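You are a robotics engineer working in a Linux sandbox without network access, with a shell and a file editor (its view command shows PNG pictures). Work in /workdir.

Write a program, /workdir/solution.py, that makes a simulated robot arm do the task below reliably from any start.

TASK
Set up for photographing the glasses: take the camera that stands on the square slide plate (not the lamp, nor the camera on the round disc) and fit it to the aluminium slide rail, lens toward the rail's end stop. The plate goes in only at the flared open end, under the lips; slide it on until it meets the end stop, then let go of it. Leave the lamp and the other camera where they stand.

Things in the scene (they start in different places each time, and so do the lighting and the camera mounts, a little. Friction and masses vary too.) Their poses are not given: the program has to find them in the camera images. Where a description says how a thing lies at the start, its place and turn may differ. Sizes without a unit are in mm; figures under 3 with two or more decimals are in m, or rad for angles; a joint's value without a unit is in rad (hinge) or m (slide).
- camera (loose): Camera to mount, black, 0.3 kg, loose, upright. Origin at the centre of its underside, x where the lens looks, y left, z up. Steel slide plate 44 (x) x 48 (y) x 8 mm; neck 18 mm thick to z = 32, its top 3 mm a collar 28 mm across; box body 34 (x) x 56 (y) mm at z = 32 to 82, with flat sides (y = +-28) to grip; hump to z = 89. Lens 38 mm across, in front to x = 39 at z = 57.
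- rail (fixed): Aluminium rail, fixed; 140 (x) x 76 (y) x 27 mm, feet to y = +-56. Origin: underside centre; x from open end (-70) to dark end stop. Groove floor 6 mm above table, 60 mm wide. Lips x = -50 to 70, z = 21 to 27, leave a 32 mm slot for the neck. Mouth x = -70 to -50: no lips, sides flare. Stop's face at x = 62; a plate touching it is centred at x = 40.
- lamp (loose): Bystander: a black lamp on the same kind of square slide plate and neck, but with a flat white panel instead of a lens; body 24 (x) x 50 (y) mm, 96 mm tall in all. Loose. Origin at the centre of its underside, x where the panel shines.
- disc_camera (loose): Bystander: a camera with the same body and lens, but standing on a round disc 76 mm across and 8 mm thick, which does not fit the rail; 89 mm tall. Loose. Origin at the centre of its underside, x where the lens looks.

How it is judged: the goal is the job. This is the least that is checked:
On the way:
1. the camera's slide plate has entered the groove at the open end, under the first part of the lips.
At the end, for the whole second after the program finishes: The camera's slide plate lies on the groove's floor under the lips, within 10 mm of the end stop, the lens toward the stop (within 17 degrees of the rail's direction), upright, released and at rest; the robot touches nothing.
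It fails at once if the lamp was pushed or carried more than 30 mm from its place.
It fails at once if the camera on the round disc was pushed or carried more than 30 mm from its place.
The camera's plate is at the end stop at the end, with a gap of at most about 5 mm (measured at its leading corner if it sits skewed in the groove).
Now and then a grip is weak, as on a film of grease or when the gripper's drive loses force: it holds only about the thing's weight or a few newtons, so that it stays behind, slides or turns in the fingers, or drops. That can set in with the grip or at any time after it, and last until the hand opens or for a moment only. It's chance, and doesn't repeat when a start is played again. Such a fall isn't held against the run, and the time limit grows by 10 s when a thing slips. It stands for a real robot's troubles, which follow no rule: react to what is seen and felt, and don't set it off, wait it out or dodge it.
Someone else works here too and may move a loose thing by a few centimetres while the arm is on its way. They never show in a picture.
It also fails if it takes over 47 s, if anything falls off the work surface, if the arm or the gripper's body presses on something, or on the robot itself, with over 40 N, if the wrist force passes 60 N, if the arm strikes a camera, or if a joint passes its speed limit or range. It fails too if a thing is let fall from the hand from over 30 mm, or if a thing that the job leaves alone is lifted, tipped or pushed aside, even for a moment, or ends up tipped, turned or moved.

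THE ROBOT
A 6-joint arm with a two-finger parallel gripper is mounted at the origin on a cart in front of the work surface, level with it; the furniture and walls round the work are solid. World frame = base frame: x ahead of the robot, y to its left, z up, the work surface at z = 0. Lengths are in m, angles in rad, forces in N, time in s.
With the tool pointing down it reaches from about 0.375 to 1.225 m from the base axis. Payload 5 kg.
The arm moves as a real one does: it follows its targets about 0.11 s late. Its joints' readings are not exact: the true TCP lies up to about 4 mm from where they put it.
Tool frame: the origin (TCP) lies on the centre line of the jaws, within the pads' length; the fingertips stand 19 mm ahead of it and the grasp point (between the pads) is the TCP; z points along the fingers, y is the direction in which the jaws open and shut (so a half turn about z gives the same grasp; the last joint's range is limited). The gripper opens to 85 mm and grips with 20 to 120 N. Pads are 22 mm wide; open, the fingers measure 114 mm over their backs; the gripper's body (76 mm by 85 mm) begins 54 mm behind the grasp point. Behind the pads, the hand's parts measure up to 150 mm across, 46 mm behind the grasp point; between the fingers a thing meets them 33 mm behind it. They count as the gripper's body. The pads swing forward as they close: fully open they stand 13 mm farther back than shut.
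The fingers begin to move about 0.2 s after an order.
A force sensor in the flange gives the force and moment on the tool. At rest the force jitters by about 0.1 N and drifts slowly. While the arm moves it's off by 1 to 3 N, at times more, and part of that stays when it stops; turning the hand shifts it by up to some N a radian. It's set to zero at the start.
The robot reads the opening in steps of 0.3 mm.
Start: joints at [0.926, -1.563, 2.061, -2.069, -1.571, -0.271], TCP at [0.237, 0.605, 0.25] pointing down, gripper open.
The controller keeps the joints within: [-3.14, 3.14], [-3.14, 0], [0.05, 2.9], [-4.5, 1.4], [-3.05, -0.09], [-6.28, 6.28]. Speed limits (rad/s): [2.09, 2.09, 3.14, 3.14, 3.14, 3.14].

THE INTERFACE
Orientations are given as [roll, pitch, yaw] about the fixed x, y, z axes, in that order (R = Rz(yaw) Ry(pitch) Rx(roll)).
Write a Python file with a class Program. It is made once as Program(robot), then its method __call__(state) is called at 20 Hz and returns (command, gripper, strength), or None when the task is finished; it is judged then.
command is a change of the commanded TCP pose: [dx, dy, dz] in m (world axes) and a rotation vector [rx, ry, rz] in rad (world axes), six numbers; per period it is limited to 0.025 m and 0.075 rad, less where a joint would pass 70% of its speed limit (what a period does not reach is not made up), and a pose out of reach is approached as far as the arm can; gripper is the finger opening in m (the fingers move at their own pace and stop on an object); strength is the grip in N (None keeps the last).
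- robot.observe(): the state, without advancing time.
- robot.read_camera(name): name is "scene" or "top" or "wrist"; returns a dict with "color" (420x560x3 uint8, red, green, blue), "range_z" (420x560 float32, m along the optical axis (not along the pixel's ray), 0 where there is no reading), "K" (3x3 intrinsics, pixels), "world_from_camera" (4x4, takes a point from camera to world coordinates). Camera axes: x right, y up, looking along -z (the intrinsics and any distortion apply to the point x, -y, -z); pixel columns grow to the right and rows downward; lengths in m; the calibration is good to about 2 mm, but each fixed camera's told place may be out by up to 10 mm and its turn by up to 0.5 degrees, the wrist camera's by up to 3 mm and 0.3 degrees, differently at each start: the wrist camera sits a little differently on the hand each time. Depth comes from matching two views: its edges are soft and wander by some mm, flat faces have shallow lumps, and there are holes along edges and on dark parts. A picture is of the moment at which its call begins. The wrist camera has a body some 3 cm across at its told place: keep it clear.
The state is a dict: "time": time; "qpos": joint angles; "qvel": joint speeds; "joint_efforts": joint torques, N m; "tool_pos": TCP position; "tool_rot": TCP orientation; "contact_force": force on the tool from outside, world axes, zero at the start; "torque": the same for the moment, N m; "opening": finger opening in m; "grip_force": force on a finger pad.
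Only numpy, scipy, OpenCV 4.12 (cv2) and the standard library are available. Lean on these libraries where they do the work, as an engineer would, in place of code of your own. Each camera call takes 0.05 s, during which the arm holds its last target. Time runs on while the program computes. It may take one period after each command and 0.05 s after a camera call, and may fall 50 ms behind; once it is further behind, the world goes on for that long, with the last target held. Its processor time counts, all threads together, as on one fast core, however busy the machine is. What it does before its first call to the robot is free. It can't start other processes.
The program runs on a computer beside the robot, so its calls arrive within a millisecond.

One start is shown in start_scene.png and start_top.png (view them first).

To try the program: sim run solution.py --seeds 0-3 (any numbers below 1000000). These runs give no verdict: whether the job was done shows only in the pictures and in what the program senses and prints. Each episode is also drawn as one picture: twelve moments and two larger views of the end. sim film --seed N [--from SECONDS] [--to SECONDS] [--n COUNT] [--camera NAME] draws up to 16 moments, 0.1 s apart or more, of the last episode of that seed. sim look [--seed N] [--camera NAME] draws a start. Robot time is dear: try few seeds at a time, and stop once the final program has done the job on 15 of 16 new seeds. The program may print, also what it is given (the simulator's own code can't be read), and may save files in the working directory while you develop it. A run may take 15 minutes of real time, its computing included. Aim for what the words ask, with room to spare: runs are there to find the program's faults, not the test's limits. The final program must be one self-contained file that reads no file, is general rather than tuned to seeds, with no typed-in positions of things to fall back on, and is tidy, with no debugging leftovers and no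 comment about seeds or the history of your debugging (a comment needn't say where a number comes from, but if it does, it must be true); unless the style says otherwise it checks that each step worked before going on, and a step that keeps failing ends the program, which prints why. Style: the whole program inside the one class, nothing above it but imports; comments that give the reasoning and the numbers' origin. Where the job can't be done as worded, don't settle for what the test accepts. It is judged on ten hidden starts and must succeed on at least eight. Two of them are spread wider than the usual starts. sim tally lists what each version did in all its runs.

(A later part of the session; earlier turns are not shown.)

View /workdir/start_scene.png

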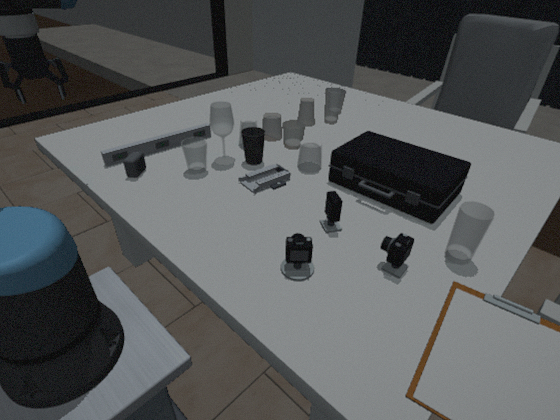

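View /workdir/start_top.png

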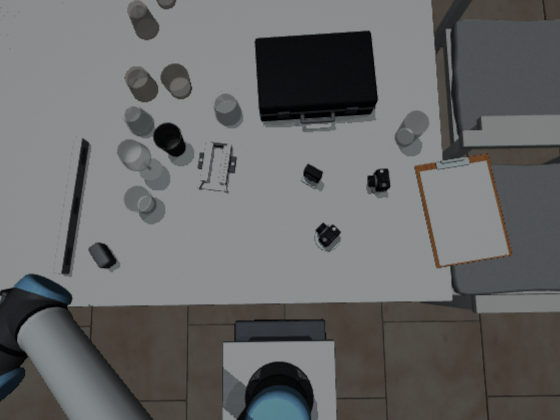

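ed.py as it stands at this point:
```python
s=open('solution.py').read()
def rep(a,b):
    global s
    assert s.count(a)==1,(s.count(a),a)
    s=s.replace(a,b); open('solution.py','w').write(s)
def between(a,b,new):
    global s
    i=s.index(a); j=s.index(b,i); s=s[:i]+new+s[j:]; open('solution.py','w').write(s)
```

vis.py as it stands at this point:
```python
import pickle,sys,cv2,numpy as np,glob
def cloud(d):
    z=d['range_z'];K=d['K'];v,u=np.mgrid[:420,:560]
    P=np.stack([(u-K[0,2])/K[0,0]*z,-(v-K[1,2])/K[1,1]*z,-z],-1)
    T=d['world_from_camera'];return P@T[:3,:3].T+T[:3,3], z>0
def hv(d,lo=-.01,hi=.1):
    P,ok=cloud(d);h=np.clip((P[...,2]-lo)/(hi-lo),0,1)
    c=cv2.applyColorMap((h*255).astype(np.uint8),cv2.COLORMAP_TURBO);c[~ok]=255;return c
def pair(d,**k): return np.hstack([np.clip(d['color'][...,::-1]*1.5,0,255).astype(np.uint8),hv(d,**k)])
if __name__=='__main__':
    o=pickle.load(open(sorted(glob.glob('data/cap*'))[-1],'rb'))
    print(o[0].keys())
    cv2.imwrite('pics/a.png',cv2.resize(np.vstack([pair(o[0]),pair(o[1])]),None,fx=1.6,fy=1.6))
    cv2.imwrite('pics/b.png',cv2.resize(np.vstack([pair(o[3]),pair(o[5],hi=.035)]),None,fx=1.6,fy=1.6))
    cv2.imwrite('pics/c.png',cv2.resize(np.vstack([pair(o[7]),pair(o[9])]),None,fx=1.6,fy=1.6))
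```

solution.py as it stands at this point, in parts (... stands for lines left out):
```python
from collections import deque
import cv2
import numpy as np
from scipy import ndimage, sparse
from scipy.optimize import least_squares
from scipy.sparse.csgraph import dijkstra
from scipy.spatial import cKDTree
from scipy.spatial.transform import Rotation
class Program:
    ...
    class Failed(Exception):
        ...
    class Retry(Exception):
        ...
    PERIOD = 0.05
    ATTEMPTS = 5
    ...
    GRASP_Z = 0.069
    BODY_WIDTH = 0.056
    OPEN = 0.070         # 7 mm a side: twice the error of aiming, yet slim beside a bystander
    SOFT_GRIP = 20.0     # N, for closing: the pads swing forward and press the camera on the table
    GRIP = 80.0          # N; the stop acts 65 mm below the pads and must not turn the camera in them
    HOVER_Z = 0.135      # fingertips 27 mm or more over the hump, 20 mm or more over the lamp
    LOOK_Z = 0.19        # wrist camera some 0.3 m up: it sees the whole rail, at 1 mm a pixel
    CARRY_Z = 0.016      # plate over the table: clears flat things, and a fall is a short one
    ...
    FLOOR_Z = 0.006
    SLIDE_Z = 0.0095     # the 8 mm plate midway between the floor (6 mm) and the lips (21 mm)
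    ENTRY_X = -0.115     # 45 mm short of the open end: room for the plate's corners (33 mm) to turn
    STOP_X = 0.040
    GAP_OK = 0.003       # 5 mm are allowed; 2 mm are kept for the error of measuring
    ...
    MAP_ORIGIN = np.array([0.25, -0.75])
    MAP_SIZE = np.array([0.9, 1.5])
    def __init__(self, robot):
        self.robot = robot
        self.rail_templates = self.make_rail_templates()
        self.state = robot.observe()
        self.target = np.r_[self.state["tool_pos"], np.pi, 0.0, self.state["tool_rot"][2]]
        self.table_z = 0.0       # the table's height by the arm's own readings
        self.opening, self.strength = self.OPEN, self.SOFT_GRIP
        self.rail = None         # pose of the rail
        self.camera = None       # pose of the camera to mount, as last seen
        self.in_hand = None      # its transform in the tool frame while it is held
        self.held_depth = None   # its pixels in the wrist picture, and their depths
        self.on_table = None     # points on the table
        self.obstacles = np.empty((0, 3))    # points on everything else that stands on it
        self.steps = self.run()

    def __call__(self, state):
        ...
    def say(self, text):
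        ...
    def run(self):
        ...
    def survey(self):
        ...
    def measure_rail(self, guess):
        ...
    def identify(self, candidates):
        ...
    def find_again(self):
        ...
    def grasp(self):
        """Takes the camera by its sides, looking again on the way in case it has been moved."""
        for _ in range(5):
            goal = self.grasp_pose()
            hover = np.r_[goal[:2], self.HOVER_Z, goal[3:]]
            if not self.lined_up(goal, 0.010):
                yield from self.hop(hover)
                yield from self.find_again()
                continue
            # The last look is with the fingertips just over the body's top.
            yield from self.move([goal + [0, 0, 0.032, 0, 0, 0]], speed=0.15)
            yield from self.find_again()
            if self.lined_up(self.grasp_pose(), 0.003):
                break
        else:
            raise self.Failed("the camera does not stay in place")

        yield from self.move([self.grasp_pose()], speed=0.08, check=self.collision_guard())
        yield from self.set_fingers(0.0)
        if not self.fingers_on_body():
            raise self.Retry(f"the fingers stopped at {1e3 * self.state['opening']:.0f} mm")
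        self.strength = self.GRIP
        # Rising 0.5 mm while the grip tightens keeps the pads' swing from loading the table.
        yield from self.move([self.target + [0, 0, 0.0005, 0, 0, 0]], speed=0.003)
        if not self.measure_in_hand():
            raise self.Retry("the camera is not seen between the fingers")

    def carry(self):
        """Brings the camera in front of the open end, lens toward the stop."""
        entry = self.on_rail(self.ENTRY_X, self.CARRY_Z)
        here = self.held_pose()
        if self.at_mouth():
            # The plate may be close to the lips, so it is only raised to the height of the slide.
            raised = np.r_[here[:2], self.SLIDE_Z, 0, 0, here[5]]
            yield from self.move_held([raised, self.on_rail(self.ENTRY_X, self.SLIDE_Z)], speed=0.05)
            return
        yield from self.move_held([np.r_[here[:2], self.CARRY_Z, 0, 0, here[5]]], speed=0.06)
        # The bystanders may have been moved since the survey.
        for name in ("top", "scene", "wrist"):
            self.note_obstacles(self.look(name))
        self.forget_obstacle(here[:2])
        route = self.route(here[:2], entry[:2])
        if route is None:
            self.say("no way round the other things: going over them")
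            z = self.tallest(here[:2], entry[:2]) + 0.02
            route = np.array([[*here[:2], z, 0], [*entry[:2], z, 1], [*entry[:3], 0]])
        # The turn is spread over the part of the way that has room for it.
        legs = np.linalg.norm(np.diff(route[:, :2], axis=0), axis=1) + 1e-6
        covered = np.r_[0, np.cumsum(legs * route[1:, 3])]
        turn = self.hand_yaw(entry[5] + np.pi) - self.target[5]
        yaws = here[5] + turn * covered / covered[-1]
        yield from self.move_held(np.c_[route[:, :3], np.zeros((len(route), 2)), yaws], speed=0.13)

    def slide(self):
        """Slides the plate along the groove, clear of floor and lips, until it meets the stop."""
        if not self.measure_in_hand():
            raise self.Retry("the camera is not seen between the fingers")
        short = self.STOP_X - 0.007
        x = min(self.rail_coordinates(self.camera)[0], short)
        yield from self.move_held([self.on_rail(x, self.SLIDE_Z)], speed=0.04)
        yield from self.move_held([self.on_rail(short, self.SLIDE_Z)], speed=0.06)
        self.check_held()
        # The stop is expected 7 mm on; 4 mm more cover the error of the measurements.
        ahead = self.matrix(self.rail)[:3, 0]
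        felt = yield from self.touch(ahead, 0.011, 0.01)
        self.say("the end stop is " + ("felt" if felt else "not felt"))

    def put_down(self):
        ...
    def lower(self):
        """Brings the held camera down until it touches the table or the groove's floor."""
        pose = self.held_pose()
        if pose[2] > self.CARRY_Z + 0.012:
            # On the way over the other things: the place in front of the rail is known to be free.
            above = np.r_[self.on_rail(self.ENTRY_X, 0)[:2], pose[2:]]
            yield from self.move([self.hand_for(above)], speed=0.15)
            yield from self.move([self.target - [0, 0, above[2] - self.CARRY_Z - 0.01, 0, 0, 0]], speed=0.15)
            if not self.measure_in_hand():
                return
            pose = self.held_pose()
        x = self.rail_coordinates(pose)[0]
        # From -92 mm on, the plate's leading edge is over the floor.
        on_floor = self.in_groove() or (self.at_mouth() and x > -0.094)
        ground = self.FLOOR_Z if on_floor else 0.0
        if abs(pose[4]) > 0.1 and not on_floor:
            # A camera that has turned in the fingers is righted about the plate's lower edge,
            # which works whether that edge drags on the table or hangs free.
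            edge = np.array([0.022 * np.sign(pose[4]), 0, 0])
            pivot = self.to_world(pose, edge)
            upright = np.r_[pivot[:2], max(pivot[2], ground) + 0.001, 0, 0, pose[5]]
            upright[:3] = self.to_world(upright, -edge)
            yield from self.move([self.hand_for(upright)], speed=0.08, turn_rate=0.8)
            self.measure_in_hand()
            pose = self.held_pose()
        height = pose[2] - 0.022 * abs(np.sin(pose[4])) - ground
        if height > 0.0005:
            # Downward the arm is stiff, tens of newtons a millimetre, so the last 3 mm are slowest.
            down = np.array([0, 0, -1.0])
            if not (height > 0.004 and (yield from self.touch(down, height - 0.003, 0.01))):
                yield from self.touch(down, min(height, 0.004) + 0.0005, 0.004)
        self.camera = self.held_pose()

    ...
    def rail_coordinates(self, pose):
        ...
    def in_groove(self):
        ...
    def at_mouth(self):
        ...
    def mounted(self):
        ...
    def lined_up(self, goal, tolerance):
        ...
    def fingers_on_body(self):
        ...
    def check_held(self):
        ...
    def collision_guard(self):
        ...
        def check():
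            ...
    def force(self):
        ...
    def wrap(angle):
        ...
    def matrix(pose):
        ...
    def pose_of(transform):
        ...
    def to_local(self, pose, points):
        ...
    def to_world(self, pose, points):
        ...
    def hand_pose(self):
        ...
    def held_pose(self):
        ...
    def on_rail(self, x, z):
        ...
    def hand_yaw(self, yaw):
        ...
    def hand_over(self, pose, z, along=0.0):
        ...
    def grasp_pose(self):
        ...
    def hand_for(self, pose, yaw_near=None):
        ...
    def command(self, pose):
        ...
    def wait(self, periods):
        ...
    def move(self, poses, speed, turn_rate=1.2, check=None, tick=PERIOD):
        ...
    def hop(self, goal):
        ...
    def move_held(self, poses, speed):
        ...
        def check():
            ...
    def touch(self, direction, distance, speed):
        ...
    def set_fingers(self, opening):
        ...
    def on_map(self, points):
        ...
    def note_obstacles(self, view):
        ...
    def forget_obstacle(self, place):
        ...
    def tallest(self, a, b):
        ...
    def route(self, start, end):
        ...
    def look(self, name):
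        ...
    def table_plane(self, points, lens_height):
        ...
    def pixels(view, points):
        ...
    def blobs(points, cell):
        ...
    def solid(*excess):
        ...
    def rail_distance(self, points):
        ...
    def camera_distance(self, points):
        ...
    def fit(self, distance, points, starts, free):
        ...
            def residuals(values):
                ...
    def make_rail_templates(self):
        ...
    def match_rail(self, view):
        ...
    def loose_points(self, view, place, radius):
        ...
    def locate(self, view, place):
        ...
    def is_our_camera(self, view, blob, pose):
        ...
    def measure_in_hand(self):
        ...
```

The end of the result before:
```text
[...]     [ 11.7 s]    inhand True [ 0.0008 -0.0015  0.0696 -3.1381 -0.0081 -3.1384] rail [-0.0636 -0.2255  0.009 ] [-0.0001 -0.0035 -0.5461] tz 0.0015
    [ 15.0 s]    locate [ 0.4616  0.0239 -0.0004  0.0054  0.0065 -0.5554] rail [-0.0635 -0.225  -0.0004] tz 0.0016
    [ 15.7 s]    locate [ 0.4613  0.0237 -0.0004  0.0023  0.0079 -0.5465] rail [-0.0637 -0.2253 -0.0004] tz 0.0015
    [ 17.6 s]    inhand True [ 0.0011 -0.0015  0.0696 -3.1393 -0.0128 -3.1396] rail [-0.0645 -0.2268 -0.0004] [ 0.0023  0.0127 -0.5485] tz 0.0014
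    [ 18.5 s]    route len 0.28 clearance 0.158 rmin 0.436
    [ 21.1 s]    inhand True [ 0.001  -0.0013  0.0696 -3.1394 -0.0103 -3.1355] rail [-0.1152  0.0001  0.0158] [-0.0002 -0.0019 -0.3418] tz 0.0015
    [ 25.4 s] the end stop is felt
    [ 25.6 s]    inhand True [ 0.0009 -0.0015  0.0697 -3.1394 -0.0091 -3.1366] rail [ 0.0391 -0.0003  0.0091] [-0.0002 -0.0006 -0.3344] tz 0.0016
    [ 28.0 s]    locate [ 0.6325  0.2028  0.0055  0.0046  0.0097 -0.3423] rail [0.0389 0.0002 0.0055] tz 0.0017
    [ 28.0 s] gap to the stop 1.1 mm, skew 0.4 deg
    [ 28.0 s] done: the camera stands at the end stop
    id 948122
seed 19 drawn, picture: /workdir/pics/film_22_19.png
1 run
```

```bash
cd /workdir; rm -f data/run*; sed -n '/- checks/,/def route/p' solution.py; awk 'length>110{print FILENAME": "FNR}' solution.py
```

```bash
cd /workdir; sim run solution.py --seeds 100-107 | cut -c1-200
```

```text
    # ------------------------------------------------------------------ checks

    def rail_coordinates(self, pose):
        return self.to_local(self.rail, pose[:3])

    def in_groove(self):
        """The plate's leading edge is under the lips, which begin at -50 mm."""
        x, y, z = self.rail_coordinates(self.camera)
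        return -0.070 < x < 0.05 and abs(y) < 0.012 and z < 0.016

    def at_mouth(self):
        """The camera is lined up with the rail, between the point of entry and the lips."""
        x, y, _ = self.rail_coordinates(self.camera)
        turned = abs(self.wrap(self.camera[5] - self.rail[5]))
        return -0.13 < x <= -0.070 and abs(y) < 0.02 and turned < 0.4

    def mounted(self):
        """The camera stands flat in the groove at the stop, lens first."""
        if not self.in_groove():
            return False
        x, _, z = self.rail_coordinates(self.camera)
        skew = abs(self.wrap(self.camera[5] - self.rail[5]))
        gap = self.STOP_X - x
        self.say(f"gap to the stop {1e3 * gap:.1f} mm, skew {np.degrees(skew):.1f} deg")
        flat = abs(z - self.FLOOR_Z) < 0.003 and np.abs(self.camera[3:5]).max() < 0.08
        # Another push takes 7 s. Too near the limit of 47 s for that, the allowed 5 mm will do.
        allowed = self.GAP_OK if self.state["time"] < 39 else 0.005
        return gap < allowed and skew < 0.15 and flat

    def lined_up(self, goal, tolerance):
        """The hand is so nearly over this grasp that it can correct the rest on the way down."""
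        error = goal - self.target
        return np.linalg.norm(error[:2]) < tolerance and np.abs(self.wrap(error[3:])).max() < 0.1

    def fingers_on_body(self):
        return abs(self.state["opening"] - self.BODY_WIDTH) < 0.004

    def check_held(self):
        """The held camera keeps its depths in the wrist picture unless it slips."""
        if not self.fingers_on_body():
            raise self.Retry("the camera has left the fingers")
        if self.state["grip_force"] < self.GRIP / 4:
            raise self.Retry("the grip has lost its force")
        pixels, before = self.held_depth
        now = self.robot.read_camera("wrist")["range_z"][pixels]
        # Noise is under 1 mm and the groove has 3.5 mm of play up and down.
        if np.mean(np.abs(now - before)[now > 0] > 0.0025) > 0.3:
            raise self.Retry("the camera has slipped in the fingers")
        self.camera = self.held_pose()

    def collision_guard(self):
        """A check for a sudden force. Slow changes are the sensor's, which shifts as the hand turns."""
        recent = deque([self.force()], maxlen=4)

        def check():
            if np.linalg.norm(self.force() - recent[0]) > 12:
                raise self.Retry("the hand has run into something")
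            recent.append(self.force())

        return check

    def force(self):
        return np.array(self.state["contact_force"])

    # ------------------------------------------------------------------ poses

    @staticmethod
    def wrap(angle):
        return (angle + np.pi) % (2 * np.pi) - np.pi

    @staticmethod
    def matrix(pose):
        transform = np.eye(4)
        transform[:3, :3] = Rotation.from_euler("xyz", pose[3:]).as_matrix()
        transform[:3, 3] = pose[:3]
        return transform

    @staticmethod
    def pose_of(transform):
        return np.r_[transform[:3, 3], Rotation.from_matrix(transform[:3, :3]).as_euler("xyz")]

    def to_local(self, pose, points):
        return (points - pose[:3]) @ self.matrix(pose)[:3, :3]

    def to_world(self, pose, points):
        return points @ self.matrix(pose)[:3, :3].T + pose[:3]

    def hand_pose(self):
        state = self.robot.observe()
        return np.r_[state["tool_pos"] - np.array([0, 0, self.table_z]), state["tool_rot"]]

    def held_pose(self):
        return self.pose_of(self.matrix(self.hand_pose()) @ self.in_hand)

    def on_rail(self, x, z):
        return np.r_[self.to_world(self.rail, np.array([x, 0, z])), 0, 0, self.rail[5]]

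    def hand_yaw(self, yaw):
        """The nearest turn of the hand to this heading that suits the last joint's +-6.28."""
        turn = self.wrap(yaw - self.target[5])
        # With the tool down the last joint turns against the yaw. A large turn leaves a margin
        # for the small corrections that follow it.
        joint = self.state["qpos"][5] - turn
        if abs(joint) > (5.9 if abs(turn) > 0.3 else 6.2):
            turn += 2 * np.pi * np.sign(joint)
        return self.target[5] + turn

    def hand_over(self, pose, z, along=0.0):
        """The hand over a thing, with the wrist camera on the thing's -x side.

        From there it sees the rear of the plate, and it stays away from what is behind the stop.
        """
        xy = pose[:2] + along * np.array([np.cos(pose[5]), np.sin(pose[5])])
        return np.r_[xy, z, np.pi, 0, self.hand_yaw(pose[5] + np.pi)]

    def grasp_pose(self):
        point = self.to_world(self.camera, np.array([0, 0, self.GRASP_Z]))
        return self.hand_over(np.r_[point, self.camera[3:]], point[2])

    def hand_for(self, pose, yaw_near=None):
        """The hand's pose that puts the held camera at this pose."""
        hand = self.pose_of(self.matrix(pose) @ np.linalg.inv(self.in_hand))
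        near = np.array([np.pi, 0, self.target[5] if yaw_near is None else yaw_near])
        hand[3:] = near + self.wrap(hand[3:] - near)
        return hand

    # ------------------------------------------------------------------ motion

    def command(self, pose):
        shift = pose[:3] - self.target[:3]
        turn = Rotation.from_euler("xyz", pose[3:]) * Rotation.from_euler("xyz", self.target[3:]).inv()
        self.target = np.array(pose)
        return np.r_[shift, turn.as_rotvec()], self.opening, self.strength

    def wait(self, periods):
        for _ in range(periods):
            yield self.command(self.target)

    def move(self, poses, speed, turn_rate=1.2, check=None, tick=PERIOD):
        """Goes through the poses with a smooth start and stop, and waits for the arm to arrive.

        check is called before each step; tick is the time a step takes with it.
        """
        path = np.vstack([self.target, poses])
        legs = np.diff(path, axis=0)
        times = np.r_[0, np.cumsum(np.maximum(np.linalg.norm(legs[:, :3], axis=1) / speed,
                                              np.linalg.norm(legs[:, 3:], axis=1) / turn_rate))]
        cruise = np.ones(int(times[-1] / tick) + 1)
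        pace = np.convolve(cruise, np.ones(round(0.25 / tick)))
        for t in times[-1] * np.cumsum(pace) / pace.sum():
            if check:
                check()
            yield self.command(np.array([np.interp(t, times, column) for column in path.T]))
        for _ in range(12):
            yield self.command(self.target)
            if np.abs(self.state["qvel"]).max() < 0.008:
                break
        miss = np.linalg.norm(self.hand_pose()[:3] - self.target[:3])
        if miss > 0.005:
            raise self.Failed(f"the arm stopped {1e3 * miss:.0f} mm from its target")

    def hop(self, goal):
        """Moves the empty hand, with the fingertips over everything near the way."""
        clear = max(self.tallest(self.target[:2], goal[:2]) + 0.035, self.HOVER_Z)
        ends = [np.r_[pose[:2], max(pose[2], clear), pose[3:]] for pose in (self.target, goal)]
        yield from self.move(ends + [goal], speed=0.35)

    def move_held(self, poses, speed):
        """Moves the held camera through the poses, watching the grip and the wrist's force."""
        hands, yaw, last = [], self.target[5], self.held_pose()[5]
        for pose in poses:
            hands.append(self.hand_for(pose, yaw + self.wrap(pose[5] - last)))
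            yaw, last = hands[-1][5], pose[5]
        guard = self.collision_guard()

        def check():
            guard()
            self.check_held()

        # With a picture a step takes two periods, so its 0.075 rad allow at most 0.75 rad/s.
        yield from self.move(hands, speed, 0.7, check, 2 * self.PERIOD)
        self.camera = self.held_pose()

    def touch(self, direction, distance, speed):
        """Creeps on until the force against the motion rises, then takes the load off again."""
        steps = int(distance / speed / self.PERIOD) + 1
        force, moment = self.force(), np.array(self.state["torque"])
        for i in range(steps + 3):    # the arm arrives some periods after its target
            # At these speeds the force is off by up to 1 N and the moment by up to 0.1 N m. The
            # plate is 0.3 m below the sensor, so the moment shows a sideways push of about 1 N.
            if ((force - self.force()) @ direction > 3.0
                    or np.linalg.norm(self.state["torque"] - moment) > 0.35):
                lead = (self.target[:3] - self.hand_pose()[:3]) @ direction
                yield self.command(self.target - np.r_[lead * direction, 0, 0, 0])
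                yield from self.wait(3)
                return True
            advance = distance / steps if i < steps else 0.0
            yield self.command(self.target + np.r_[advance * direction, 0, 0, 0])
        return False

    def set_fingers(self, opening):
        """Orders an opening and waits until the fingers have stopped."""
        self.opening, self.strength = opening, self.SOFT_GRIP
        yield from self.wait(6)    # they start 0.2 s after the order
        seen = []
        while len(seen) < 4 or (np.ptp(seen[-4:]) > 0.0004 and len(seen) < 40):
            seen.append(self.state["opening"])
            yield from self.wait(1)
        if self.state["opening"] < opening - 0.01:
            raise self.Failed("the fingers do not open")

    # ------------------------------------------------------------------ routes

    def on_map(self, points):
        offset = points[:, :2] - self.MAP_ORIGIN
        return np.all((offset > 0) & (offset < self.MAP_SIZE), axis=1)

    def note_obstacles(self, view):
        """Adds points on what stands on the table, thinned to one per 5 mm, without the robot."""
        height, depth, solid = view["points"][..., 2], view["depth"], view["smooth"]
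        if view["name"] != "wrist":
            # To the fixed cameras the lamp is all edge, so the near side of an edge counts too.
            nearest = cv2.erode(np.where(view["valid"], depth, np.float32(9)), np.ones((7, 7), np.uint8))
            solid = solid | (view["valid"] & (depth < nearest + 0.035))
        # Over 0.22 m there is only the arm.
        raised = solid & (height > 0.013) & (height < 0.22)
        # Single pixels and thin lines are the smear round the outline of something nearer.
        points = view["points"][raised & (cv2.blur(raised.astype(np.float32), (5, 5)) > 0.33)]
        points = points[self.on_map(points)]
        from_hand = points - self.hand_pose()[:3]
        reach = np.where(from_hand[:, 2] > 0.025, 0.12, 0.065)
        is_hand = (from_hand[:, 2] > -0.03) & (np.linalg.norm(from_hand[:, :2], axis=1) < reach)
        points = points[~is_hand]
        cells = np.floor(points / 0.005).astype(np.int64) @ [1, 1000, 1000000]
        self.obstacles = np.vstack([self.obstacles, points[np.unique(cells, return_index=True)[1]]])

    def forget_obstacle(self, place):
        """The camera reaches 43 mm from its centre, and the fixed cameras may be 10 mm out."""
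        self.obstacles = self.obstacles[np.linalg.norm(self.obstacles[:, :2] - place, axis=1) > 0.055]

    def tallest(self, a, b):
        """Height of the tallest thing that the hand, 150 mm across, passes on a straight way."""
        way = cKDTree(np.linspace(a, b, 40))
        near = way.query(self.obstacles[:, :2], distance_upper_bound=0.09)[0] < 0.09
        return self.obstacles[near, 2].max(initial=0.0)

    def route(self, start, end):
```

```text
seed 100: ran (23.99 s, 0.24 s of it while the program computed)
  peaks (forces smoothed over 0.04 s; joint_speed as a share of its limit): {'wrist_N': 10.7, 'joint_speed': 0.46}
  printed:
    [  2.6 s] rail at [0.612 0.074], heading -21 deg
    [  4.9 s] camera at [ 0.639 -0.164], heading -98 deg
    [ 19.9 s] the end stop is felt
    [ 22.7 s] gap to the stop 0.8 mm, skew 0.0 deg
    [ 22.7 s] done: the camera stands at the end stop
seed 101: ran (22.84 s, 0.24 s of it while the program computed)
  peaks (forces smoothed over 0.04 s; joint_speed as a share of its limit): {'wrist_N': 10.85, 'joint_speed': 0.5}
  printed:
    [  2.7 s] rail at [0.579 0.27 ], heading 18 deg
    [  5.4 s] camera at [ 0.587 -0.241], heading 58 deg
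    [ 18.9 s] the end stop is felt
    [ 21.5 s] gap to the stop 1.2 mm, skew 0.5 deg
    [ 21.5 s] done: the camera stands at the end stop
seed 102: ran (22.84 s, 0.24 s of it while the program computed)
  peaks (forces smoothed over 0.04 s; joint_speed as a share of its limit): {'wrist_N': 10.55, 'joint_speed': 0.52}; upsets: ['camera was moved 26 mm at 3.3 s']
  printed:
    [  2.4 s] rail at [0.554 0.288], heading -3 deg
    [  5.8 s] camera at [ 0.547 -0.127], heading 3 deg
    [ 18.9 s] the end stop is felt
    [ 21.5 s] gap to the stop 1.1 mm, skew 0.8 deg
    [ 21.5 s] done: the camera stands at the end stop
seed 103: ran (24.55 s, 0.35 s of it while the program computed)
  peaks (forces smoothed over 0.04 s; joint_speed as a share of its limit): {'wrist_N': 12.38, 'joint_speed': 0.57}; upsets: ['camera was moved 18 mm at 2.5 s']
  printed:
    [  3.0 s] rail at [0.451 0.029], heading 37 deg
    [  5.6 s] camera at [ 0.44  -0.151], heading -112 deg
    [ 20.6 s] the end stop is felt
    [ 23.2 s] gap to the stop 0.6 mm, skew 0.1 deg
    [ 23.2 s] done: the camera stands at the end stop
seed 104: ran (21.53 s, 0.23 s of it while the program computed)
  peaks (forces smoothed over 0.04 s; joint_speed as a share of its limit): {'wrist_N': 12.14, 'joint_speed': 0.58}
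  printed:
    [  2.2 s] rail at [0.508 0.174], heading -14 deg
    [  5.5 s] camera at [ 0.547 -0.001], heading 2 deg
    [ 17.5 s] the end stop is felt
    [ 20.2 s] gap to the stop 1.3 mm, skew 0.0 deg
    [ 20.2 s] done: the camera stands at the end stop
seed 105: ran (23.91 s, 0.26 s of it while the program computed)
  peaks (forces smoothed over 0.04 s; joint_speed as a share of its limit): {'wrist_N': 12.62, 'joint_speed': 0.52}; upsets: ['camera was moved 29 mm at 4.5 s']
  printed:
    [  2.5 s] rail at [0.54  0.247], heading 12 deg
    [  5.2 s] camera at [ 0.442 -0.221], heading -40 deg
    [ 20.0 s] the end stop is felt
    [ 22.6 s] gap to the stop 1.4 mm, skew 0.1 deg
    [ 22.6 s] done: the camera stands at the end stop
seed 106: ran (22.02 s, 0.17 s of it while the program computed)
  peaks (forces smoothed over 0.04 s; joint_speed as a share of its limit): {'wrist_N': 11.55, 'joint_speed': 0.54}
  printed:
    [  2.5 s] rail at [0.57  0.218], heading 8 deg
    [  4.5 s] camera at [ 0.541 -0.272], heading 30 deg
    [ 18.1 s] the end stop is felt
    [ 20.7 s] gap to the stop 1.6 mm, skew 0.0 deg
    [ 20.7 s] done: the camera stands at the end stop
seed 107: ran (25.28 s, 0.38 s of it while the program computed)
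  peaks (forces smoothed over 0.04 s; joint_speed as a share of its limit): {'wrist_N': 10.37, 'joint_speed': 0.55}
  printed:
    [  2.8 s] rail at [0.478 0.115], heading 27 deg
    [  5.2 s] camera at [ 0.54 -0.02], heading -166 deg
    [ 21.2 s] the end stop is felt
    [ 24.0 s] gap to the stop 0.6 mm, skew 0.4 deg
    [ 24.0 s] done: the camera stands at the end stop
seed 100 drawn, picture: /workdir/pics/film_30_100.png
seed 101 drawn, picture: /workdir/pics/film_30_101.png
seed 102 drawn, picture: /workdir/pics/film_30_102.png
seed 103 drawn, picture: /workdir/pics/film_30_103.png
seed 104 drawn, picture: /workdir/pics/film_30_104.png
seed 105 drawn, picture: /workdir/pics/film_30_105.png
seed 106 drawn, picture: /workdir/pics/film_30_106.png
seed 107 drawn, picture: /workdir/pics/film_30_107.png
8 run
```

```bash
cd /workdir; cat > ends.py <<'E'
import cv2,numpy as np,sys,glob
rows=[]
for fn in sys.argv[1:]:
    a=cv2.imread(fn);w=a[675+40:675+340,130:430]
    s=a[0:225,0:300];e=a[450:675,900:1200]
    c=lambda x:cv2.resize(x[45:195,70:290],(440,300),interpolation=cv2.INTER_CUBIC)
    d=cv2.addWeighted(c(s),.5,c(e),.5,0);d[...,2]=c(s)[...,1];d[...,1]=d[...,0]=c(e)[...,1]
    t=np.hstack([w,d]);cv2.putText(t,fn.split('_')[-1],(5,20),0,.6,(0,0,255),2);rows.append(t)
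cv2.imwrite('pics/a.png',np.vstack([np.hstack(rows[i:i+2]) for i in range(0,len(rows),2)]))
E
python3 ends.py pics/film_30_10?.png
```

View /workdir/pics/a.png

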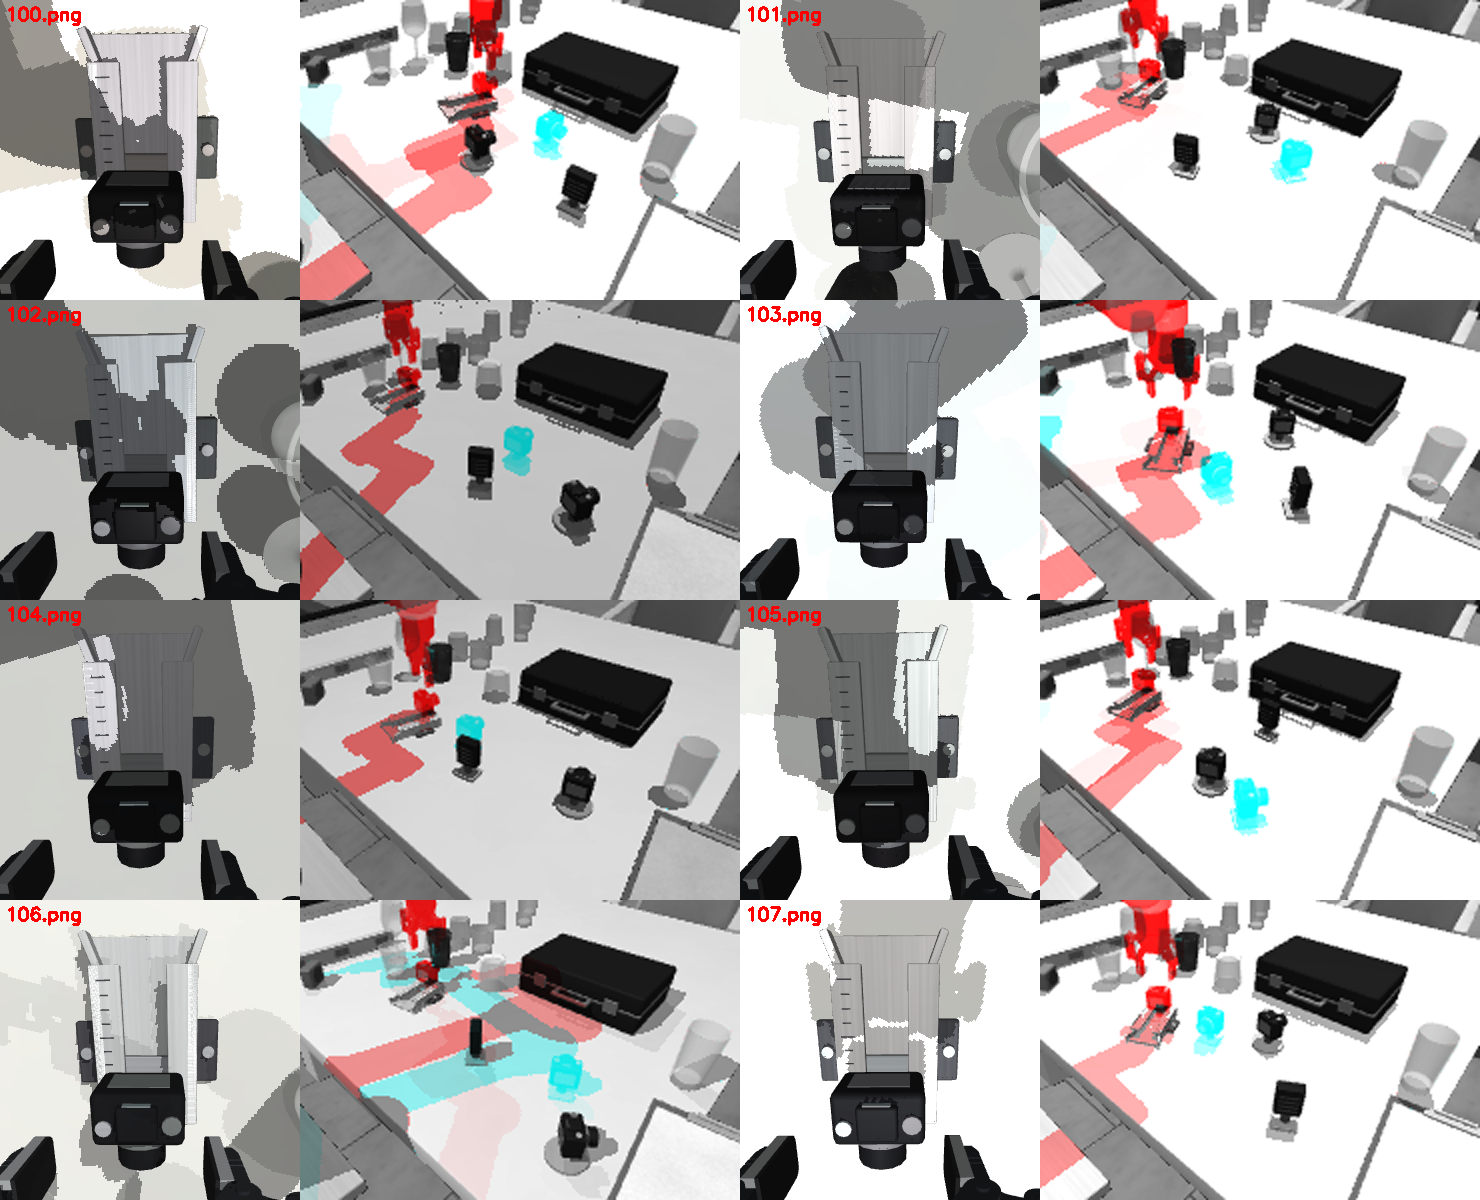

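```bash
cd /workdir; python3 - <<'E'
from ed import *
rep("            route = np.array([[*here[:2], z, 0], [*entry[:2], z, 1], [*entry[:3], 0]])\n",
"""            # Several legs across keep the turn on each well under half a circle.
            across = np.linspace([*here[:2], z, 1], [*entry[:2], z, 1], 5)
            route = np.vstack([across, [*entry[:3], 0]])
""")
between("            # On the way over the other things","            if not self.measure_in_hand():\n                return",'''            # On the way over the other things, only its two ends are known to be free below.
            if np.linalg.norm(pose[:2] - self.taken_from) > 0.02:
                entry = self.on_rail(self.ENTRY_X, 0)[:2]
                z = max(pose[2], self.tallest(pose[:2], entry) + 0.02)
                yield from self.move([self.hand_for(np.r_[xy, z, pose[3:]]) for xy in (pose[:2], entry)], 0.15)
            drop = self.held_pose()[2] - self.CARRY_Z - 0.008
            yield from self.move([self.target - [0, 0, drop, 0, 0, 0]], speed=0.15)
''')
rep("                yield from self.move([self.hand_for(np.r_[xy, z, pose[3:]]) for xy in (pose[:2], entry)], 0.15)\n","""                way = [self.hand_for(np.r_[xy, z, pose[3:]]) for xy in (pose[:2], entry)]
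                yield from self.move(way, speed=0.15)
""")
rep('''        self.strength = self.GRIP
''','''        self.strength, self.taken_from = self.GRIP, self.camera[:2]
''')
rep("        self.in_hand = None      # its","        self.taken_from = None   # where it was last gripped\n        self.in_hand = None      # its")
rep("        from_hand = points - self.hand_pose()[:3]\n","        # The fingers and their load lie within 65 mm of the tool's axis, the hand within 120 mm.\n        from_hand = points - self.hand_pose()[:3]\n")
E
cat solution.py devtail.py > i2.py; cat >> i2.py <<'E'
Dev=Program
class Program(Dev):
    n=0
    def route(s,a,b): return None
    def check_held(s):
        if s.n==0 and s.camera[2]>.05: s.n=1; raise s.Retry('forced on ascent')
        if s.n==1 and np.linalg.norm(s.camera[:2]-s.taken_from)>.08: s.n=2; raise s.Retry('forced high')
        super().check_held()
E
sim run i2.py --seeds 105 | cut -c1-170; rm -f data/run*
```

```text
seed 105: ran (44.68 s, 0.38 s of it while the program computed)
  peaks (forces smoothed over 0.04 s; joint_speed as a share of its limit): {'wrist_N': 12.61, 'joint_speed': 0.52}; upsets: ['camera was moved 29 mm at 4.5 s']
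  printed:
    [  2.5 s] rail at [0.54  0.247], heading 12 deg
    [  4.2 s]    locate None rail None tz 0.0017
    [  5.2 s]    locate [ 0.4418 -0.2213 -0.0005  0.0003  0.0086 -0.6918] rail [-0.1941 -0.4376 -0.0005] tz 0.0016
    [  5.2 s] camera at [ 0.442 -0.221], heading -40 deg
    [  6.5 s]    locate [ 0.4437 -0.2207 -0.0005  0.0049  0.0099 -0.6875] rail [-0.1922 -0.4374 -0.0005] tz 0.0018
    [  7.3 s]    locate [ 0.4436 -0.221  -0.0004 -0.0001  0.0063 -0.6811] rail [-0.1923 -0.4377 -0.0004] tz 0.0017
    [  9.2 s]    inhand True [ 0.0009  0.0021  0.0696  3.1415 -0.0092  3.1273] rail [-0.1909 -0.4361 -0.0004] [-0.0001  0.0091 -0.6668] tz 0.0016
    [ 10.0 s] no way round the other things: going over them
    [ 10.5 s] trying again: forced on ascent
    [ 10.7 s]    inhand True [ 0.0008  0.002   0.0707  3.1415 -0.0112  3.1246] rail [-0.1909 -0.4363  0.0713] [-0.      0.0017 -0.6641] tz 0.0018
    [ 11.6 s]    inhand True [ 0.0012  0.002   0.0696  3.1415 -0.0137  3.1232] rail [-0.1914 -0.4356  0.0257] [ 0.0001  0.0052 -0.6627] tz 0.0017
    [ 16.7 s]    locate [ 0.4447 -0.2188 -0.0004 -0.0012  0.0079 -0.6712] rail [-0.1908 -0.4357 -0.0004] tz 0.0018
    [ 17.4 s]    locate [ 0.4446 -0.2187 -0.0004  0.0059  0.0081 -0.6697] rail [-0.1909 -0.4356 -0.0004] tz 0.0017
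    [ 19.4 s]    inhand True [ 0.001   0.0024  0.0696 -3.1357 -0.0107  3.1303] rail [-0.1896 -0.4341 -0.0004] [ 0.0059  0.0107 -0.6584] tz 0.0016
    [ 20.2 s] no way round the other things: going over them
    [ 21.8 s] trying again: forced high
    [ 22.0 s]    inhand True [-0.0003  0.0018  0.0699 -3.1358  0.003   3.1371] rail [-0.1717 -0.3341  0.1134] [ 0.0002 -0.0132 -0.4599] tz 0.0019
    [ 25.9 s]    inhand True [ 0.0007  0.0031  0.0696 -3.1357 -0.0083  3.1262] rail [-0.1152  0.0017  0.0246] [-0.0001 -0.0012 -0.4491] tz 0.0017
    [ 30.8 s]    locate [ 0.4267  0.2245 -0.0004  0.0005  0.0058 -0.4463] rail [-0.1152  0.0014 -0.0004] tz 0.0018
    [ 31.6 s]    locate [ 0.4269  0.2251 -0.0004  0.0075  0.0067 -0.4524] rail [-0.1149  0.002  -0.0004] tz 0.0017
    [ 33.5 s]    inhand True [ 0.0009  0.0032  0.0696 -3.1341 -0.0096  3.1219] rail [-0.1136  0.0043 -0.0004] [ 0.0075  0.0097 -0.4327] tz 0.0016
    [ 34.3 s] no way round the other things: going over them
    [ 36.2 s]    inhand True [ 0.0014  0.0022  0.0695 -3.1342 -0.0143  3.1301] rail [-0.1158 -0.0009  0.0158] [0.0001 0.0054 0.223 ] tz 0.0017
    [ 40.6 s] the end stop is felt
    [ 40.8 s]    inhand True [ 0.0014  0.0025  0.0696 -3.1341 -0.0135  3.1263] rail [0.0389 0.0003 0.0091] [ 0.0001 -0.0002  0.2155] tz 0.0017
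    [ 43.3 s]    locate [0.5776 0.2556 0.0055 0.0026 0.0108 0.2134] rail [0.0388 0.0001 0.0055] tz 0.0018
    [ 43.3 s] gap to the stop 1.2 mm, skew 0.1 deg
    [ 43.3 s] done: the camera stands at the end stop
    id 864951
seed 105 drawn, picture: /workdir/pics/film_31_105.png
1 run
```

```bash
cd /workdir; for r in 200-207 208-215; do sim run solution.py --seeds $r | grep -v "printed:\|drawn" | sed 's/(forces.*limit)//' | cut -c1-170; done; python3 ends.py pics/film_*_20[0-7].png; cp pics/a.png pics/b.png; python3 ends.py pics/film_*_20[89].png pics/film_*_21?.png; sim tally solution.py
```

View /workdir/pics/b.png

View /workdir/pics/a.png

```text
seed 200: ran (21.73 s, 0.23 s of it while the program computed)
  peaks : {'wrist_N': 10.64, 'joint_speed': 0.52}
    [  2.4 s] rail at [0.659 0.244], heading -11 deg
    [  4.1 s] camera at [ 0.554 -0.151], heading 50 deg
    [ 17.8 s] the end stop is felt
    [ 20.4 s] gap to the stop 1.0 mm, skew 0.5 deg
    [ 20.4 s] done: the camera stands at the end stop
seed 201: ran (22.93 s, 0.23 s of it while the program computed)
  peaks : {'wrist_N': 10.2, 'joint_speed': 0.56}
    [  2.7 s] rail at [0.476 0.105], heading 18 deg
    [  6.0 s] camera at [ 0.518 -0.004], heading 115 deg
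    [ 18.8 s] the end stop is felt
    [ 21.6 s] gap to the stop 1.1 mm, skew 0.8 deg
    [ 21.6 s] done: the camera stands at the end stop
seed 202: ran (28.86 s, 0.31 s of it while the program computed)
  peaks : {'wrist_N': 11.38, 'joint_speed': 0.53}
    [  2.8 s] rail at [0.531 0.138], heading 24 deg
    [  5.3 s] camera at [ 0.65 -0.16], heading 43 deg
    [ 11.3 s] trying again: the camera has slipped in the fingers
    [ 24.9 s] the end stop is felt
    [ 27.6 s] gap to the stop 1.1 mm, skew 0.2 deg
    [ 27.6 s] done: the camera stands at the end stop
seed 203: ran (23.02 s, 0.22 s of it while the program computed)
  peaks : {'wrist_N': 9.63, 'joint_speed': 0.47}; upsets: ['camera was moved 23 mm at 3.9 s']
    [  2.8 s] rail at [0.696 0.035], heading -7 deg
    [  4.5 s] camera at [ 0.458 -0.273], heading -104 deg
    [ 19.1 s] the end stop is felt
    [ 21.7 s] gap to the stop 1.3 mm, skew 0.4 deg
    [ 21.7 s] done: the camera stands at the end stop
seed 204: ran (20.89 s, 0.34 s of it while the program computed)
  peaks : {'wrist_N': 12.1, 'joint_speed': 0.53}
    [  2.4 s] rail at [0.609 0.188], heading -8 deg
    [  5.6 s] camera at [ 0.437 -0.033], heading -37 deg
    [ 16.9 s] the end stop is felt
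    [ 19.6 s] gap to the stop 1.3 mm, skew 0.3 deg
    [ 19.6 s] done: the camera stands at the end stop
seed 205: ran (18.4 s, 0.2 s of it while the program computed)
  peaks : {'wrist_N': 12.34, 'joint_speed': 0.48}; upsets: ['camera was moved 21 mm at 3.0 s']
    [  2.6 s] rail at [0.689 0.114], heading -10 deg
    [  3.6 s] camera at [ 0.531 -0.019], heading -35 deg
    [ 14.4 s] the end stop is felt
    [ 17.1 s] gap to the stop 1.1 mm, skew 0.2 deg
    [ 17.1 s] done: the camera stands at the end stop
seed 206: ran (21.57 s, 0.23 s of it while the program computed)
  peaks : {'wrist_N': 9.68, 'joint_speed': 0.56}; upsets: ['camera was moved 22 mm at 3.4 s']
    [  2.4 s] rail at [0.58 0.2 ], heading -1 deg
    [  3.9 s] camera at [ 0.594 -0.114], heading 102 deg
    [ 17.6 s] the end stop is felt
    [ 20.3 s] gap to the stop 1.2 mm, skew 0.1 deg
    [ 20.3 s] done: the camera stands at the end stop
seed 207: ran (23.18 s, 0.18 s of it while the program computed)
  peaks : {'wrist_N': 11.96, 'joint_speed': 0.51}; upsets: ['camera was moved 16 mm at 2.8 s']
    [  2.7 s] rail at [0.461 0.24 ], heading 17 deg
    [  4.0 s] camera at [0.512 0.011], heading -137 deg
    [ 19.1 s] the end stop is felt
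    [ 21.9 s] gap to the stop 1.5 mm, skew 0.5 deg
    [ 21.9 s] done: the camera stands at the end stop
8 run
seed 208: ran (23.67 s, 0.22 s of it while the program computed)
  peaks : {'wrist_N': 11.19, 'joint_speed': 0.54}
    [  2.5 s] rail at [0.618 0.218], heading 15 deg
    [  4.4 s] camera at [ 0.566 -0.235], heading -100 deg
    [ 19.7 s] the end stop is felt
    [ 22.4 s] gap to the stop 1.2 mm, skew 0.9 deg
    [ 22.4 s] done: the camera stands at the end stop
seed 209: ran (24.28 s, 0.23 s of it while the program computed)
  peaks : {'wrist_N': 10.95, 'joint_speed': 0.52}
    [  2.2 s] rail at [0.58  0.249], heading -23 deg
    [  4.9 s] camera at [ 0.54  -0.034], heading -179 deg
    [ 20.2 s] the end stop is felt
    [ 23.0 s] gap to the stop 1.0 mm, skew 0.5 deg
    [ 23.0 s] done: the camera stands at the end stop
seed 210: ran (24.27 s, 0.33 s of it while the program computed)
  peaks : {'wrist_N': 10.7, 'joint_speed': 0.56}; upsets: ['camera was moved 23 mm at 3.9 s']
    [  2.7 s] rail at [0.672 0.083], heading 19 deg
    [  3.8 s] camera at [ 0.63  -0.187], heading 170 deg
    [ 20.2 s] the end stop is felt
    [ 23.0 s] gap to the stop 1.1 mm, skew 0.2 deg
    [ 23.0 s] done: the camera stands at the end stop
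seed 211: ran (24.56 s, 0.36 s of it while the program computed)
  peaks : {'wrist_N': 11.37, 'joint_speed': 0.52}; upsets: ['camera was moved 22 mm at 3.2 s']
    [  2.7 s] rail at [0.627 0.249], heading 21 deg
    [  6.4 s] camera at [0.608 0.051], heading -114 deg
    [ 20.7 s] the end stop is felt
    [ 23.3 s] gap to the stop 1.3 mm, skew 0.3 deg
    [ 23.3 s] done: the camera stands at the end stop
seed 212: ran (28.49 s, 0.29 s of it while the program computed)
  peaks : {'wrist_N': 11.61, 'joint_speed': 0.55}
    [  2.8 s] rail at [0.484 0.105], heading 30 deg
    [  4.3 s] camera at [ 0.566 -0.204], heading 86 deg
    [  9.4 s] trying again: the camera has slipped in the fingers
    [ 24.4 s] the end stop is felt
    [ 27.2 s] gap to the stop 1.5 mm, skew 0.6 deg
    [ 27.2 s] done: the camera stands at the end stop
seed 213: ran (25.06 s, 0.36 s of it while the program computed)
  peaks : {'wrist_N': 11.2, 'joint_speed': 0.51}
    [  2.4 s] rail at [0.526 0.3  ], heading 4 deg
    [  4.7 s] camera at [ 0.529 -0.318], heading -132 deg
    [ 21.0 s] the end stop is felt
    [ 23.8 s] gap to the stop 1.2 mm, skew 0.2 deg
    [ 23.8 s] done: the camera stands at the end stop
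seed 214: ran (23.97 s, 0.32 s of it while the program computed)
  peaks : {'wrist_N': 9.94, 'joint_speed': 0.53}; upsets: ['camera was moved 24 mm at 3.5 s']
    [  3.0 s] rail at [0.635 0.108], heading 39 deg
    [  4.7 s] camera at [ 0.562 -0.188], heading 144 deg
    [ 20.0 s] the end stop is felt
    [ 22.7 s] gap to the stop 1.2 mm, skew 0.2 deg
    [ 22.7 s] done: the camera stands at the end stop
seed 215: ran (25.27 s, 0.22 s of it while the program computed)
  peaks : {'wrist_N': 12.07, 'joint_speed': 0.53}; upsets: ['camera was moved 25 mm at 4.0 s']
    [  3.0 s] rail at [0.59  0.095], heading 36 deg
    [  4.8 s] camera at [ 0.388 -0.305], heading -143 deg
    [ 21.2 s] the end stop is felt
    [ 24.0 s] gap to the stop 1.1 mm, skew 0.7 deg
    [ 24.0 s] done: the camera stands at the end stop
8 run
versions 1-1: 1 runs
version 2, dev.py: 1 runs, on seeds 1; peak wrist force 15 N, highest fall 0 mm, largest shift of a thing to be left alone 0 mm
version 3, dev.py: 4 runs, on seeds 2-5; peak wrist force 34 N, highest fall 0 mm, largest shift of a thing to be left alone 0 mm
version 4, i1.py: 1 runs, on seeds 3; peak wrist force 10 N, highest fall 105 mm, largest shift of a thing to be left alone 0 mm
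version 5, i2.py: 1 runs, on seeds 6; peak wrist force 14 N, highest fall 1 mm, largest shift of a thing to be left alone 0 mm
version 6, i1.py: 3 runs, on seeds 3,7-8; peak wrist force 12 N, highest fall 10 mm, largest shift of a thing to be left alone 0 mm
version 7, dev.py: 8 runs, on seeds 10-17; peak wrist force 16 N, highest fall 0 mm, largest shift of a thing to be left alone 0 mm
version 8, i1.py: 1 runs, on seeds 18; peak wrist force 21 N, highest fall 2 mm, largest shift of a thing to be left alone 0 mm
version 9, i2.py: 1 runs, on seeds 4; peak wrist force 11 N, highest fall 0 mm, largest shift of a thing to be left alone 0 mm
version 10, i2.py: 1 runs, on seeds 19; peak wrist force 13 N, highest fall 0 mm, largest shift of a thing to be left alone 0 mm
version 11, solution.py: 8 runs, on seeds 100-107; peak wrist force 13 N, highest fall 0 mm, largest shift of a thing to be left alone 0 mm
version 12, i2.py: 1 runs, on seeds 105; peak wrist force 13 N, highest fall 0 mm, largest shift of a thing to be left alone 0 mm
version 13, solution.py as it stands: 16 runs, on seeds 200-215; peak wrist force 12 N, highest fall 0 mm, largest shift of a thing to be left alone 0 mm
```

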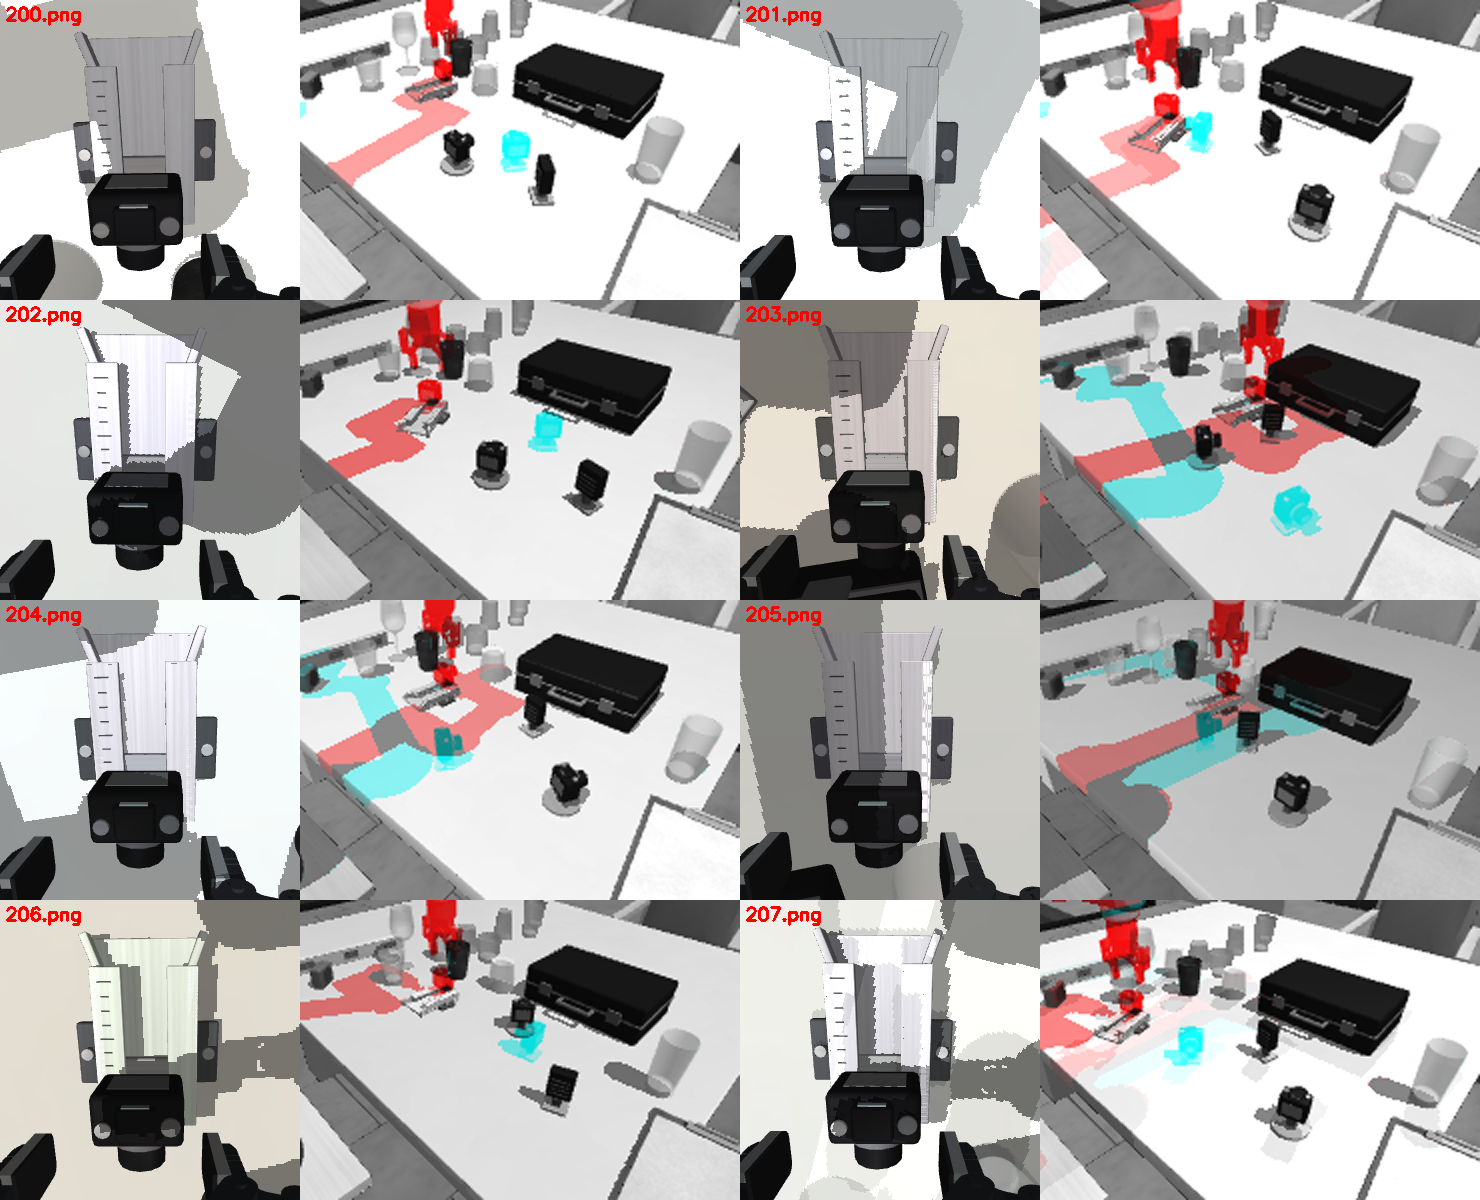

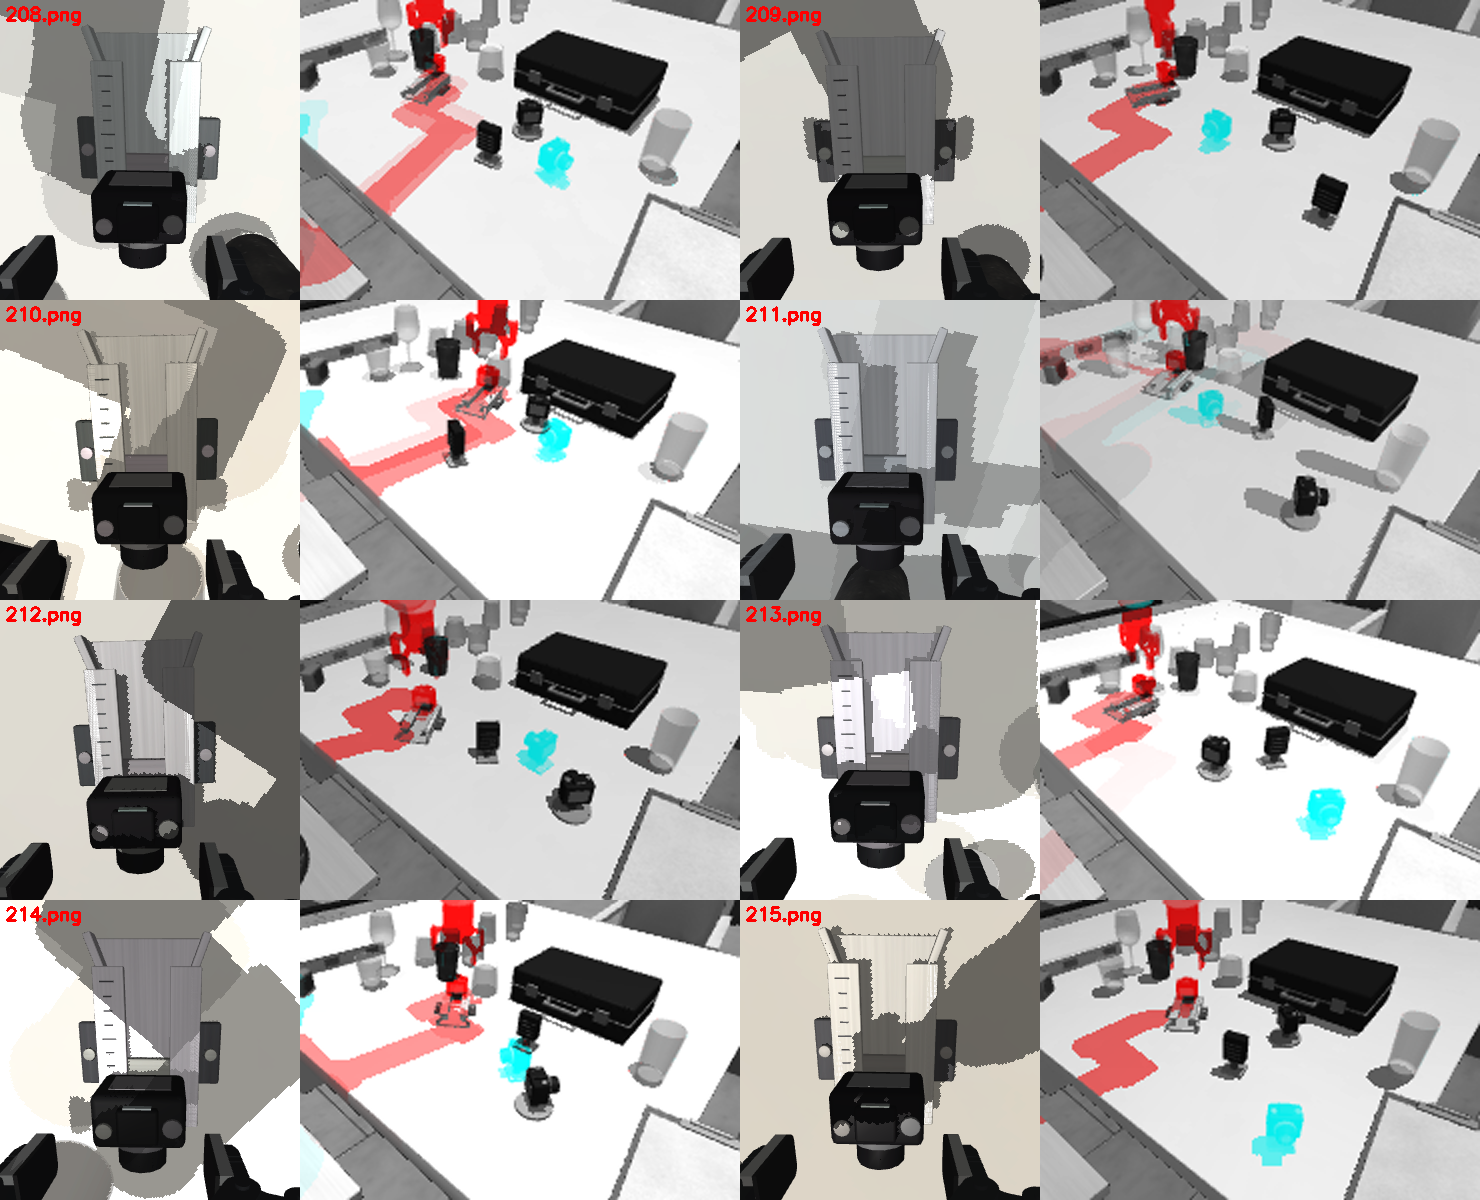

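```bash
cd /workdir; rm -rf data __pycache__ mk.sh; find . -maxdepth 1 -name '*.py' ! -name solution.py -delete; ls; head -12 solution.py
```

```text
pics
solution.py
start_scene.png
start_top.png
from collections import deque

import cv2
import numpy as np
from scipy import ndimage, sparse
from scipy.optimize import least_squares
from scipy.sparse.csgraph import dijkstra
from scipy.spatial import cKDTree
from scipy.spatial.transform import Rotation


class Program:
```

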